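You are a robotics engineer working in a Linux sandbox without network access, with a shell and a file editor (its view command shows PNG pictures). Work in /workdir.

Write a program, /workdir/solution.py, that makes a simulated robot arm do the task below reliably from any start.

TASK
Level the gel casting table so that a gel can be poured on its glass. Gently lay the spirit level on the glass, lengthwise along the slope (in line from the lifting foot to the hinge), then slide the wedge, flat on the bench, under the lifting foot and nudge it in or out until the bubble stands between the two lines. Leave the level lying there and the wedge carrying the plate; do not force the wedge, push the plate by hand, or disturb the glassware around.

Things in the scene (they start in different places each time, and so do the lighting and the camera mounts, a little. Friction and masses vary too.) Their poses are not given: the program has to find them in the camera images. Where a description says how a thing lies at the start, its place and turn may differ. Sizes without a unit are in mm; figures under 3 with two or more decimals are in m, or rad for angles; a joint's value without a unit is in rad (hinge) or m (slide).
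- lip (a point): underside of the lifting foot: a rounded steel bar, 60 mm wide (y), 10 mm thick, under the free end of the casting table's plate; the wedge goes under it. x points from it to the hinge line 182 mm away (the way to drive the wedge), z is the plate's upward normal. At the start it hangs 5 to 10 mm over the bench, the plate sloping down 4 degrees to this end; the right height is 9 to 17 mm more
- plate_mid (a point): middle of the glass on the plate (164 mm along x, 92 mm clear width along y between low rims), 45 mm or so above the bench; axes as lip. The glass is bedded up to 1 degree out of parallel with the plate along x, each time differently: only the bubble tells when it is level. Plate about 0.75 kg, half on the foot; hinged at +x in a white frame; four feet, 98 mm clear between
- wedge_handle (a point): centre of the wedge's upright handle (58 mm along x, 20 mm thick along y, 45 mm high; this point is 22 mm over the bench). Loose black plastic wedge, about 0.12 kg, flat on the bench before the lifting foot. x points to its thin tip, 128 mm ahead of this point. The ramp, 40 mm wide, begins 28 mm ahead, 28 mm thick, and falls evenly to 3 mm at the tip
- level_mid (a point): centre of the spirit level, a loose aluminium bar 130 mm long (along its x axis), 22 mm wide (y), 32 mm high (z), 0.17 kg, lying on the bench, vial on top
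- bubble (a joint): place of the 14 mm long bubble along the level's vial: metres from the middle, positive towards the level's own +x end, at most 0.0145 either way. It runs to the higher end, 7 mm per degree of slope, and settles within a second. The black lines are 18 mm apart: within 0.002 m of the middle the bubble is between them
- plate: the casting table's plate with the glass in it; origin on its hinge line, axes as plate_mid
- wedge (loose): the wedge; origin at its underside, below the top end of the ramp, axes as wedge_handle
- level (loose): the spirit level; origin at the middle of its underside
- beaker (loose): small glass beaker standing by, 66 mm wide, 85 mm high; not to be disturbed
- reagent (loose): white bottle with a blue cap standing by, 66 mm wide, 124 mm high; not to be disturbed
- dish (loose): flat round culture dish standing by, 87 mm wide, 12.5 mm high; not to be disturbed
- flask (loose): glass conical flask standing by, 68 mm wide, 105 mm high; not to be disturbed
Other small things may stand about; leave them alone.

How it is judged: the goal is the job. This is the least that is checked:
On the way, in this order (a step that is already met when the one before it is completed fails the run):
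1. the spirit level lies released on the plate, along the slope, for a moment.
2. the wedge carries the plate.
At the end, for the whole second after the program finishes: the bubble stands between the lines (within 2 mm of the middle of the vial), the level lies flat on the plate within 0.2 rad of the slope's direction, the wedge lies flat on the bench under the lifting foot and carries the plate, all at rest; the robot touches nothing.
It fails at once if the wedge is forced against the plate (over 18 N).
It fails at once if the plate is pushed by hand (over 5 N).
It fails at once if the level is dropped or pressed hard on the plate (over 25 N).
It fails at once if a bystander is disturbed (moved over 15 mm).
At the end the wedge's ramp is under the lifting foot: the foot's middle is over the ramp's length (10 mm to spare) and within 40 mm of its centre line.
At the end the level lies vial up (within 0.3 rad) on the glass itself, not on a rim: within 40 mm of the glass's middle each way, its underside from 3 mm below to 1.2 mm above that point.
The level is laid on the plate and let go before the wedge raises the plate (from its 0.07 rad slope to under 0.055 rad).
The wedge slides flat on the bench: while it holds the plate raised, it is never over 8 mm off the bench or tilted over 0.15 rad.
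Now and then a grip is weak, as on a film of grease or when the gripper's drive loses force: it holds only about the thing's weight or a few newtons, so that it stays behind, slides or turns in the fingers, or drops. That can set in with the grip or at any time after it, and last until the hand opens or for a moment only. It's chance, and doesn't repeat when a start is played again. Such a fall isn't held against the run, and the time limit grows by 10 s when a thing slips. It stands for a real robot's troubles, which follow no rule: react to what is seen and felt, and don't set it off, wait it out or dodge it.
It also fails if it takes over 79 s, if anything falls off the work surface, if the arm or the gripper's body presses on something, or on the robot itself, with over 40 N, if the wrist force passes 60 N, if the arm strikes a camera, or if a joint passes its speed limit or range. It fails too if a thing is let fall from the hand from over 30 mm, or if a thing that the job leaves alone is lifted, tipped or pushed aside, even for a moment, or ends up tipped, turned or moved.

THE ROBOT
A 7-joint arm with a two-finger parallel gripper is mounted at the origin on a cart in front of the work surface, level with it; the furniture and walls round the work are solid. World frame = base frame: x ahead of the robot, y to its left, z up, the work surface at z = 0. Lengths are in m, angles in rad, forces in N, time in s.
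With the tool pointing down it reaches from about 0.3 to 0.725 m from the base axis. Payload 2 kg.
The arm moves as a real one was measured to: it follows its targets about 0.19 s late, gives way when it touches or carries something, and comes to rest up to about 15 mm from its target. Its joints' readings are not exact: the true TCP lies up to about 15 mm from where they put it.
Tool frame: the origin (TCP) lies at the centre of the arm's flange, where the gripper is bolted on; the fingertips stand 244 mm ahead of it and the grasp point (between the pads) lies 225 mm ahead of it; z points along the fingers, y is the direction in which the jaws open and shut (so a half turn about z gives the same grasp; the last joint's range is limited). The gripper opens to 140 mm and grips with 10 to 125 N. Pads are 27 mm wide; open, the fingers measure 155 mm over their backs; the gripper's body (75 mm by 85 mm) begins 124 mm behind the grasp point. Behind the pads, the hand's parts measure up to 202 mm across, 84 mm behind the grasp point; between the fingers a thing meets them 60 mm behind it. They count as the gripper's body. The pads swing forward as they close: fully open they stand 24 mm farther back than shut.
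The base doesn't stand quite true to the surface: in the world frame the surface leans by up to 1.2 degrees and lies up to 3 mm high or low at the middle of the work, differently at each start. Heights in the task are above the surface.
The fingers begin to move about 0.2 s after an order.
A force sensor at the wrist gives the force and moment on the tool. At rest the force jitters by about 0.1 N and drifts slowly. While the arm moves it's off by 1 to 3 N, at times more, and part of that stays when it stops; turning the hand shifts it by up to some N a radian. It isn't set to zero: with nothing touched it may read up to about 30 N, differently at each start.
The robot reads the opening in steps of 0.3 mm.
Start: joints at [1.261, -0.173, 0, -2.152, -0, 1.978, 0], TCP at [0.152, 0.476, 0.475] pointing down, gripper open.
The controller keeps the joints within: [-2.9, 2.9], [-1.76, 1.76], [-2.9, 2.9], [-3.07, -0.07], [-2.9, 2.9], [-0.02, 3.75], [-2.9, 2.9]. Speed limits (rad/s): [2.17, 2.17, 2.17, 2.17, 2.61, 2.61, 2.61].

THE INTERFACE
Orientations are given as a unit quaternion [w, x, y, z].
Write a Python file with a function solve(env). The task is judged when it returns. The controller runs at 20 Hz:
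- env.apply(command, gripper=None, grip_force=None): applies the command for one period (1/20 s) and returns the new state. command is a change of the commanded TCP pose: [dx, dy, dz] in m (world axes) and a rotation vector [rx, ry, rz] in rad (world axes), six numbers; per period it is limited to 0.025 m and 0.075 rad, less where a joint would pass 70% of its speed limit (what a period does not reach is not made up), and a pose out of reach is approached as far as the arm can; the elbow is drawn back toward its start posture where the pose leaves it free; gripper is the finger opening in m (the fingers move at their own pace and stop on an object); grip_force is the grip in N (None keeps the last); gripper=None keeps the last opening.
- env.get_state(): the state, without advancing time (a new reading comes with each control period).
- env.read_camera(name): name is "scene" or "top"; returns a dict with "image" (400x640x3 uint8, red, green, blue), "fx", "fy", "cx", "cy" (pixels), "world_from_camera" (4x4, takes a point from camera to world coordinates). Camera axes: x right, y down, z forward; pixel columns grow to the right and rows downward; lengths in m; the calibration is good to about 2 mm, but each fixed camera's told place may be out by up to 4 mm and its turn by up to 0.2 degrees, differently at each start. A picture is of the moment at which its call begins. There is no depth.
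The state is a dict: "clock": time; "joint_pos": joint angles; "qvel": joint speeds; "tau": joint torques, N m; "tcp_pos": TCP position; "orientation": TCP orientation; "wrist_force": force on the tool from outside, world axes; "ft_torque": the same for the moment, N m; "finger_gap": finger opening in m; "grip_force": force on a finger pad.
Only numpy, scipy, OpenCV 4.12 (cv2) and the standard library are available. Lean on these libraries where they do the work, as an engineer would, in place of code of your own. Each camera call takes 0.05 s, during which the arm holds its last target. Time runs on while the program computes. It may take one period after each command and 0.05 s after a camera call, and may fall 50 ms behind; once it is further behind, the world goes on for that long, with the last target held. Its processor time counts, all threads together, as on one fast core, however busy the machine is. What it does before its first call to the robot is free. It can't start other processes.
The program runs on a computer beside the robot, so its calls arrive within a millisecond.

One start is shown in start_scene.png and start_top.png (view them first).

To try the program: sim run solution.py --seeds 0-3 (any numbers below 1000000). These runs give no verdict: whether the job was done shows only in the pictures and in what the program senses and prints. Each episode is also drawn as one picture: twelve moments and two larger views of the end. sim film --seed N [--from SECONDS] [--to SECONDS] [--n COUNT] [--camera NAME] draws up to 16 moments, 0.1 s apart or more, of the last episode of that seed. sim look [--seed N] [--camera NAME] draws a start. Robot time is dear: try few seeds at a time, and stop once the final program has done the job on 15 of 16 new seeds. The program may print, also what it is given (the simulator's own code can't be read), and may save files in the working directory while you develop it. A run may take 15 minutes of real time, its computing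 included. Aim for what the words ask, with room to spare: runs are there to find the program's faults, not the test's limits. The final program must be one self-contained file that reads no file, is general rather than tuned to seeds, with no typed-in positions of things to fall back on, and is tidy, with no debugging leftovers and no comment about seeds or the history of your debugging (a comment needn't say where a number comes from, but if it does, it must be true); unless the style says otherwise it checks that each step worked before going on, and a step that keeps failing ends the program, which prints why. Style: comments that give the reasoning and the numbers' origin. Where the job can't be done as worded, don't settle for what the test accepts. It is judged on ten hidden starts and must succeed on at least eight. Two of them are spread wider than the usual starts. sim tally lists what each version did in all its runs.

View /workdir/start_scene.png

View /workdir/start_top.png

```bash
cd /workdir; ls -la; sim --help; sim run --help; sim look --help; sim film --help; nproc; python3 -V
```

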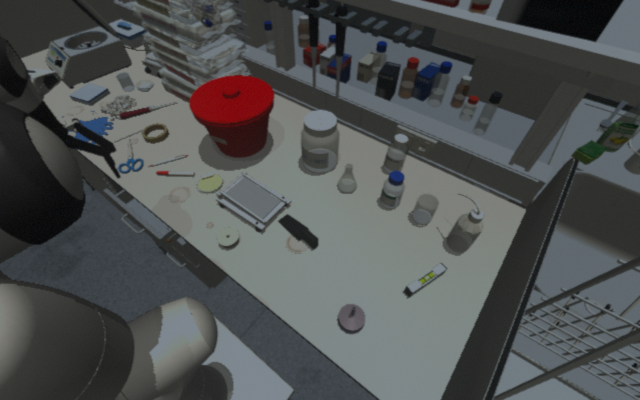

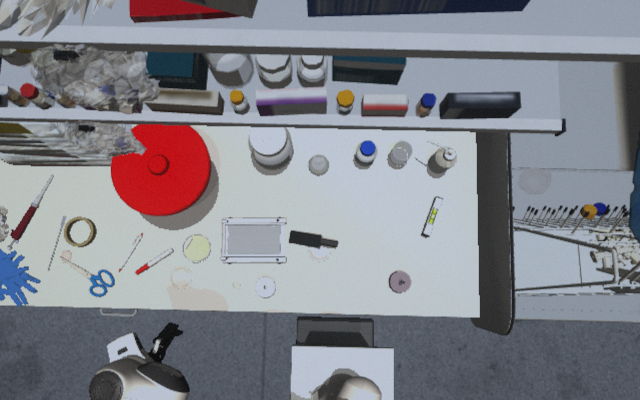

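```text
total 756
drwxr-xr-x  3 agent agent   4096 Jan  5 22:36 .
drwxr-xr-x 23 root  root    4096 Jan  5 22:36 ..
drwxr-xr-x  2 agent agent   4096 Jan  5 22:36 pics
-rw-r--r--  1 agent agent 355467 Jan  1  1970 start_scene.png
-rw-r--r--  1 agent agent 403181 Jan  1  1970 start_top.png
usage: sim [-h] {run,look,film,tally} ...

positional arguments:
  {run,look,film,tally}

options:
  -h, --help            show this help message and exit
usage: sim run [-h] [--seeds SEEDS] [--film] program

positional arguments:
  program

options:
  -h, --help     show this help message and exit
  --seeds SEEDS
  --film
usage: sim look [-h] [--seed SEED] [--camera CAMERA]

options:
  -h, --help       show this help message and exit
  --seed SEED
  --camera CAMERA
usage: sim film [-h] [--seed SEED] [--from START] [--to STOP] [--n N]
                [--camera CAMERA]

options:
  -h, --help       show this help message and exit
  --seed SEED
  --from START
  --to STOP
  --n N
  --camera CAMERA
4
Python 3.13.15
```

```bash
cd /workdir; mkdir -p d; cat > grab.py <<'E'
import numpy as np, pickle, os, time
def solve(env):
    s=env.get_state()
    o={'s':s}
    for n in ('top','scene'):
        o[n]=[env.read_camera(n) for i in range(6)]
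    k=o['top'][0]['world_from_camera']
    name='d/g_%d.pkl'%int(abs(k[0,3]*1e7+k[1,3]*1e7))
    pickle.dump(o,open(name,'wb'))
    print(name)
    np.set_printoptions(precision=4,suppress=True)
    print(s)
    for n in ('top','scene'): print({k:v for k,v in o[n][0].items() if k!='image'})
E
time sim run grab.py --seeds 0-1; sim look --seed 2 --camera top; ls pics d; sim tally
```

```text
seed 0: ran (1.9 s)
  peaks (forces smoothed over 0.04 s; joint_speed as a share of its limit): {'wrist_N': 0.04, 'joint_speed': 0.0}
  printed:
    d/g_4961640.pkl
    {'clock': 0.0, 'joint_pos': array([ 1.261 , -0.1742, -0.0003, -2.151 , -0.    ,  1.9786,  0.    ]), 'qvel': array([-0.0023, -0.0014, -0.002 ,  0.0002,  0.001 ,  0.0037,  0.0002]), 'tau': array([ -0.0776, -25.5014,  -0.2475,  23.6156,   0.6477,   2.4503,
            -0.0396]), 'tcp_pos': array([0.1526, 0.4762, 0.4759]), 'orientation': array([-0.0006,  0.8078,  0.5894,  0.0007]), 'wrist_force': array([  7.2818,  13.9714, -23.4005]), 'ft_torque': array([ 0.3554, -0.4529, -0.1616]), 'grip_force': 0.0, 'finger_gap': 0.139988}
    {'fx': 509.108725555494, 'fy': 509.108725555494, 'cx': 316.24917315265446, 'cy': 199.9172930260734, 'world_from_camera': array([[ 0.0041, -0.9918,  0.1277,  0.3989],
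           [-0.9999, -0.0029,  0.0096,  0.0972],
           [-0.0092, -0.1277, -0.9918,  1.628 ],
           [ 0.    ,  0.    ,  0.    ,  1.    ]])}
    {'fx': 317.5735053361258, 'fy': 317.5735053361258, 'cx': 315.04298387029627, 'cy': 200.3132966541179, 'world_from_camera': array([[ 0.5994, -0.6292,  0.4948,  0.0831],
           [-0.7999, -0.4473,  0.4001, -0.314 ],
           [-0.0304, -0.6356, -0.7714,  0.8227],
           [ 0.    ,  0.    ,  0.    ,  1.    ]])}
seed 1: ran (1.9 s)
  peaks (forces smoothed over 0.04 s; joint_speed as a share of its limit): {'wrist_N': 0.06, 'joint_speed': 0.0}
  printed:
    d/g_5331939.pkl
    {'clock': 0.0, 'joint_pos': array([ 1.261 , -0.1742, -0.0003, -2.151 ,  0.    ,  1.9786, -0.    ]), 'qvel': array([-0.0019, -0.0003,  0.0023,  0.002 ,  0.0014,  0.002 ,  0.001 ]), 'tau': array([ -0.402 , -24.9942,  -0.6162,  23.7318,   0.6614,   2.5   ,
            -0.0378]), 'tcp_pos': array([0.1526, 0.4762, 0.4759]), 'orientation': array([-0.0006,  0.8078,  0.5894,  0.0007]), 'wrist_force': array([  2.0739, -13.3365,  -6.0346]), 'ft_torque': array([-0.1521,  0.037 , -0.1495]), 'grip_force': 0.0, 'finger_gap': 0.139988}
    {'fx': 509.108725555494, 'fy': 509.108725555494, 'cx': 316.24917315265446, 'cy': 199.9172930260734, 'world_from_camera': array([[-0.0192, -0.9957,  0.091 ,  0.4275],
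           [-0.9998,  0.0186, -0.0073,  0.1057],
           [ 0.0056, -0.0911, -0.9958,  1.625 ],
           [ 0.    ,  0.    ,  0.    ,  1.    ]])}
    {'fx': 317.5735053361258, 'fy': 317.5735053361258, 'cx': 315.04298387029627, 'cy': 200.3132966541179, 'world_from_camera': array([[ 0.6084, -0.6206,  0.4947,  0.112 ],
           [-0.7935, -0.4661,  0.3912, -0.2861],
           [-0.0122, -0.6306, -0.776 ,  0.8373],
           [ 0.    ,  0.    ,  0.    ,  1.    ]])}
2 run
picture: /workdir/pics/look_1.png
d:
g_4961640.pkl
g_5331939.pkl

pics:
look_1.png
version 1, grab.py: 2 runs, on seeds 0-1; peak wrist force 0 N, highest fall 0 mm, largest shift of a thing to be left alone 0 mm
The program as it stands hasn't run.

real	0m9.940s
user	0m0.028s
sys	0m0.000s
```

```bash
cd /workdir; mv d/g_4961640.pkl d/s0.pkl; mv d/g_5331939.pkl d/s1.pkl; sed -i '/print(s)/d;/for n in .*print/d' grab.py; sim run grab.py --seeds 2-11 > o.txt; python3 - <<'E'
import re,os,pickle,cv2,numpy as np
t=open('o.txt').read()
for s,f in re.findall(r'seed (\d+): ran.*?(d/g_\d+.pkl)',t,re.S): os.rename(f,f'd/s{s}.pkl')
for n in ('top','scene'):
    ims=[pickle.load(open(f'd/s{i}.pkl','rb'))[n][0]['image'][:,:,::-1] for i in range(12)]
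    cv2.imwrite(f'pics/all_{n}.png',np.vstack([np.hstack(ims[i*3:i*3+3]) for i in range(4)]))
E
ls pics
```

View /workdir/pics/all_top.png

View /workdir/pics/all_scene.png

```text
all_scene.png
all_top.png
look_1.png
```

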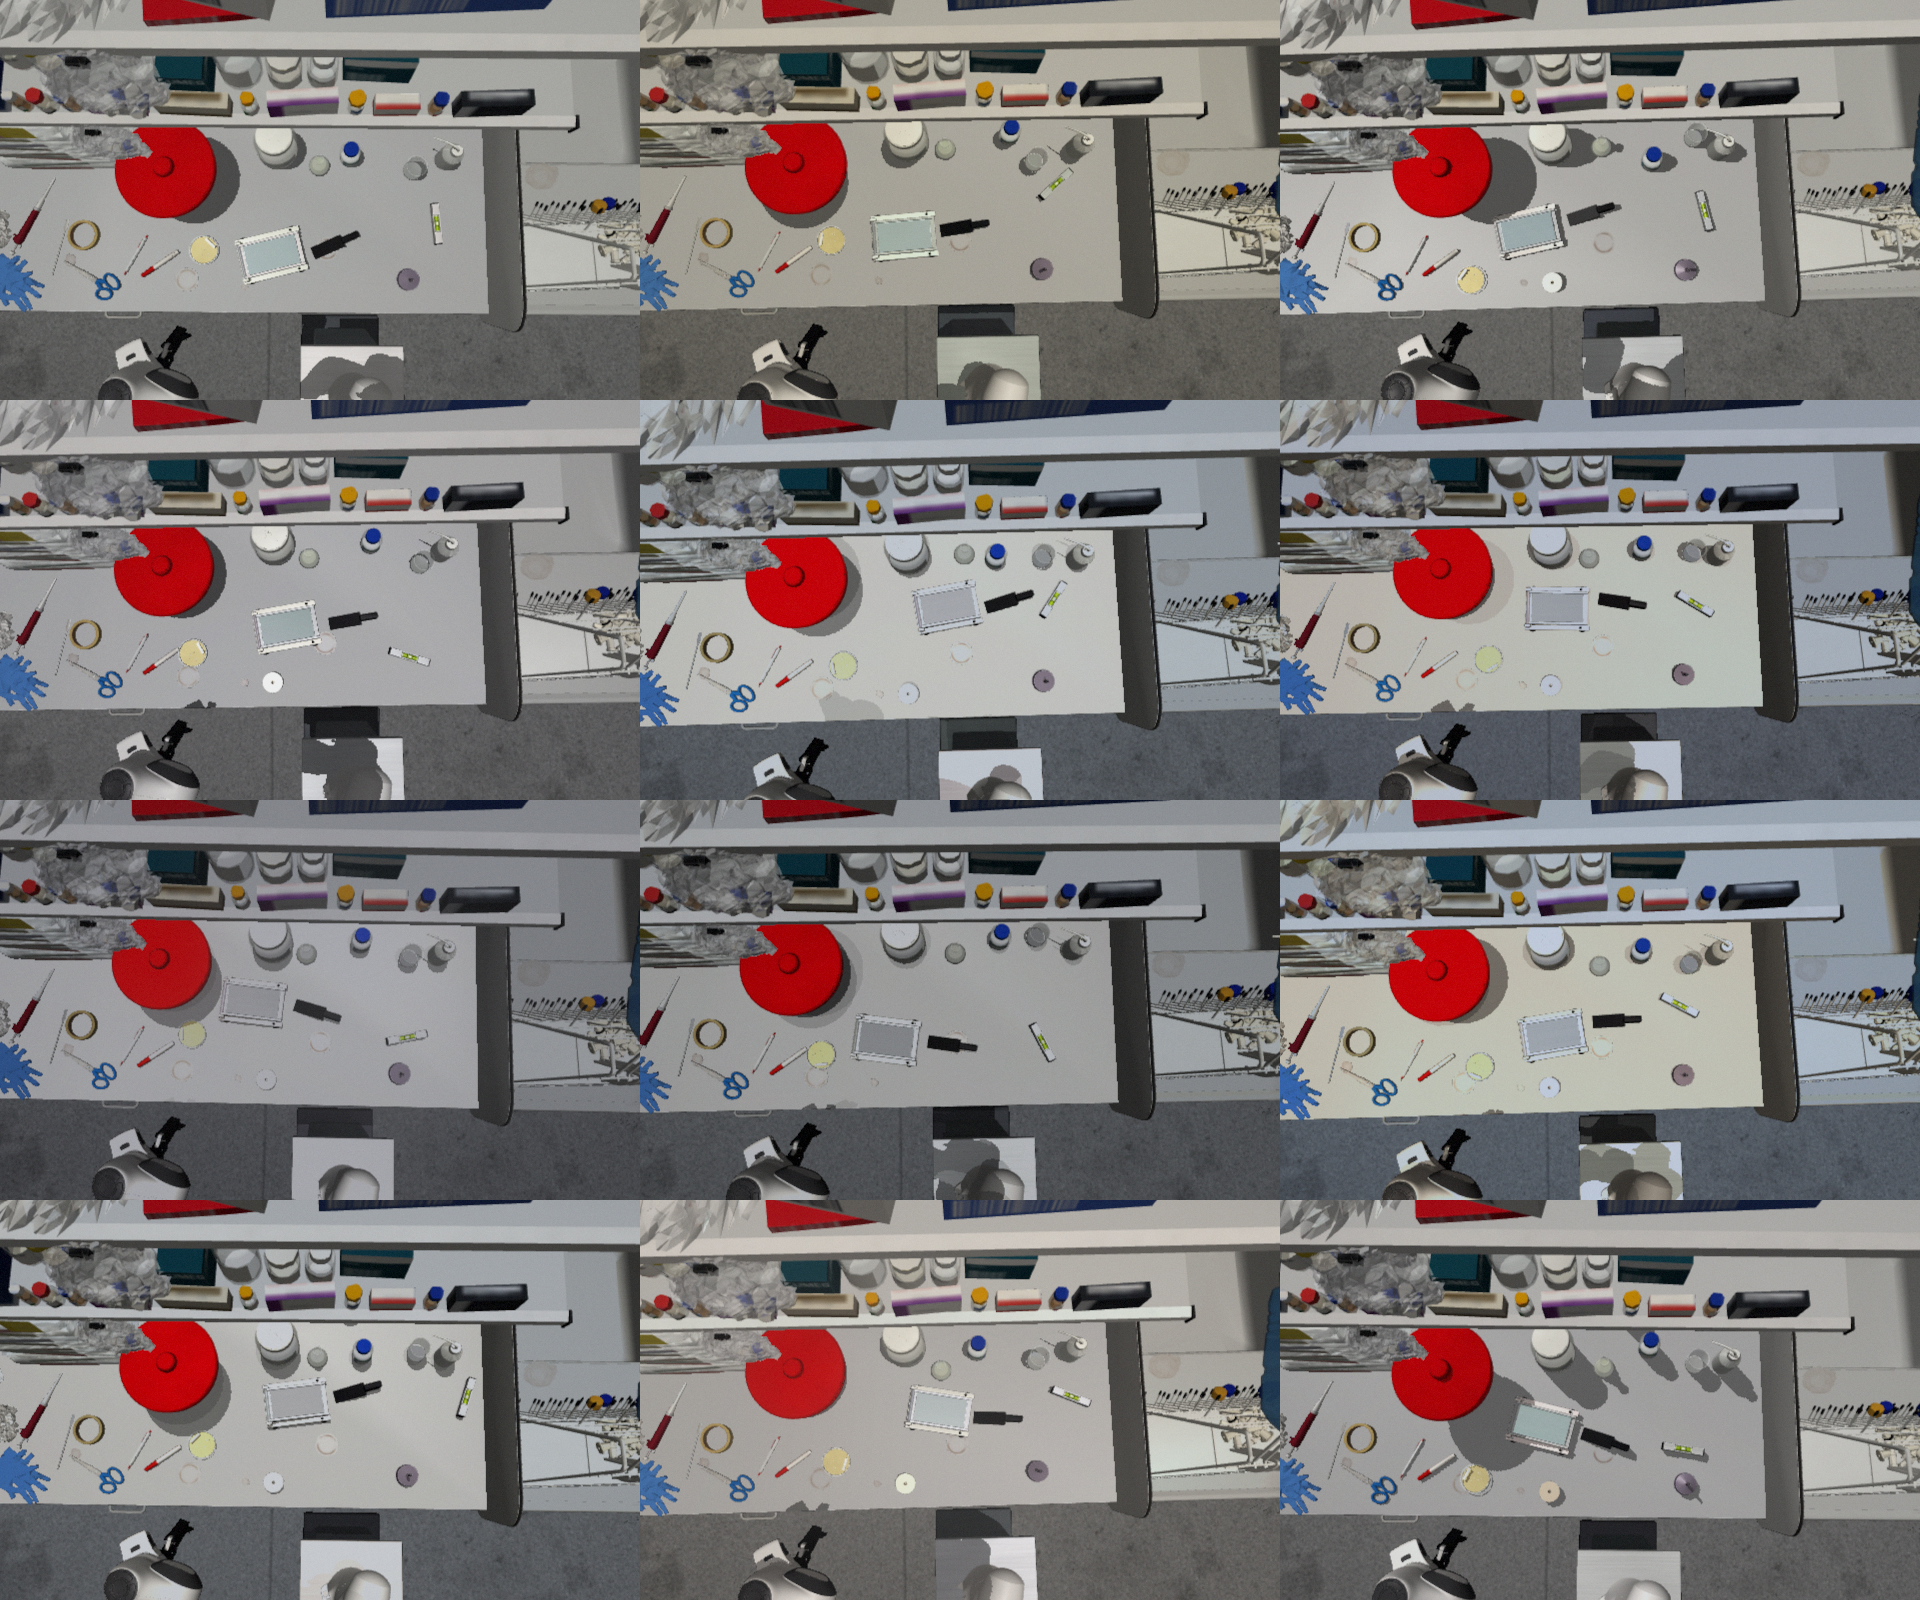

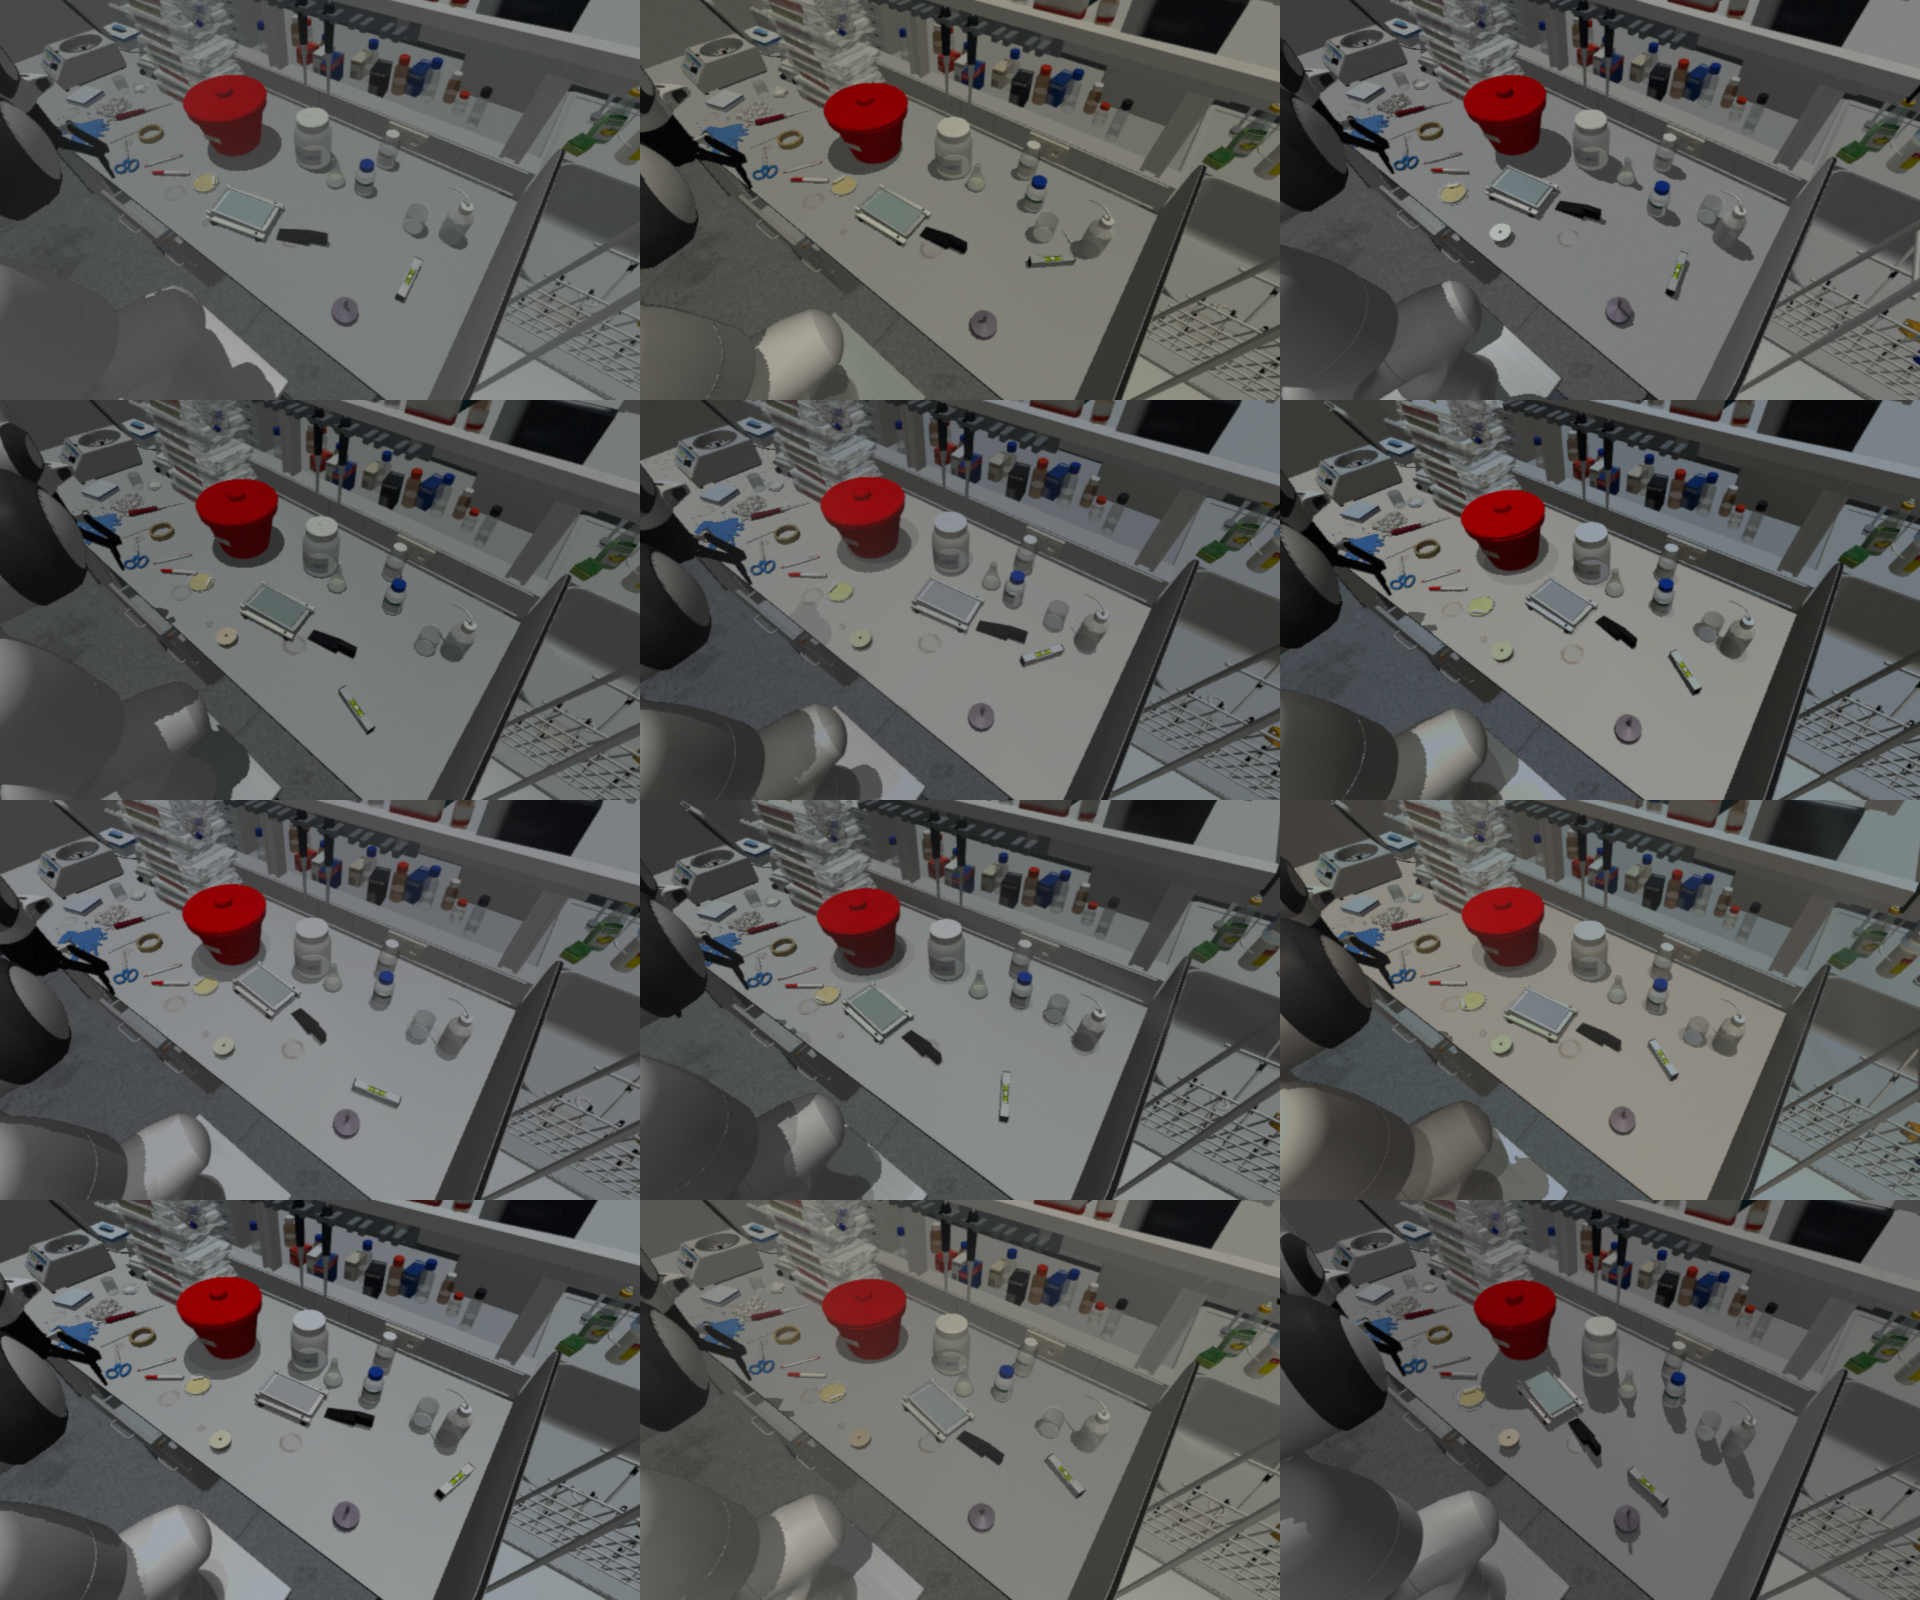

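```bash
cd /workdir; cat > u.py <<'E'
import pickle,cv2,numpy as np
np.set_printoptions(precision=4,suppress=True,linewidth=170)
def load(i,n='top',avg=True):
    o=pickle.load(open(f'd/s{i}.pkl','rb'))[n]
    c=dict(o[0]); 
    if avg: c['image']=np.mean([x['image'] for x in o],0).astype(np.float32)
    return c
def proj(c,P):
    T=c['world_from_camera'];q=(P-T[:3,3])@T[:3,:3]
    return np.stack([c['fx']*q[...,0]/q[...,2]+c['cx'],c['fy']*q[...,1]/q[...,2]+c['cy']],-1)
def back(c,u,v,z):
    T=c['world_from_camera'];d=T[:3,:3]@np.array([(u-c['cx'])/c['fx'],(v-c['cy'])/c['fy'],1]);return T[:3,3]+d*(z-T[2,3])/d[2]
def crop(c,u,v,w,h,s,it=cv2.INTER_CUBIC):
    return cv2.resize(np.ascontiguousarray(c['image'][v-h:v+h,u-w:u+w,::-1]),None,fx=s,fy=s,interpolation=it)
E
python3 - <<'E'
from u import *
r=[np.hstack([crop(load(0),298,250,70,40,7),crop(load(0,'scene'),270,218,70,40,7)*1.5]),
np.hstack([crop(load(5),305,208,70,40,7),crop(load(5,'scene'),305,212,70,40,7)*1.3]),
np.hstack([crop(load(6),280,205,70,40,7)*1.3,crop(load(6,'scene'),285,203,70,40,7)*1.3])]
cv2.imwrite('pics/z.png',np.vstack(r))
N=cv2.INTER_NEAREST
r=[np.hstack([crop(load(11),403,248,30,16,16,N),crop(load(1,'scene'),410,260,30,16,16,N)*1.5]),
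np.hstack([crop(load(11,avg=False),403,248,30,16,16,N),crop(load(6,'scene'),376,291,30,16,16,N)*1.5]),
np.hstack([crop(load(6),406,238,30,16,16,N),crop(load(10),430,196,30,16,16,N)])]
cv2.imwrite('pics/z2.png',np.vstack(r))
o=pickle.load(open('d/s0.pkl','rb'))
print(np.std([x['image'] for x in o['top']],0).mean())
c=load(0)
for p in [(485,220,0),(520,220,.3),(300,312,0),(449,160,0.05),(407,279,0.02),(165,170,.17),(437,222,.03),(270,255,.045)]: print(p,back(c,*p))
print(back(load(9),467,196,.03))
E
```

View /workdir/pics/z.png

View /workdir/pics/z2.png

```text
1.5712232896708545
(485, 220, 0) [ 0.5453 -0.4269  0.    ]
(520, 220, 0.3) [ 0.5186 -0.4213  0.3   ]
(300, 312, 0) [0.254  0.1626 0.    ]
(449, 160, 0.05) [ 0.73  -0.305  0.05 ]
(407, 279, 0.02) [ 0.3582 -0.171   0.02  ]
(165, 170, 0.17) [0.6734 0.5531 0.17  ]
(437, 222, 0.03) [ 0.5358 -0.2667  0.03  ]
(270, 255, 0.045) [0.4304 0.255  0.045 ]
[ 0.6131 -0.3667  0.03  ]
[ WARN:0@0.103] global loadsave.cpp:1063 imwrite_ Unsupported depth image for selected encoder is fallbacked to CV_8U.
```

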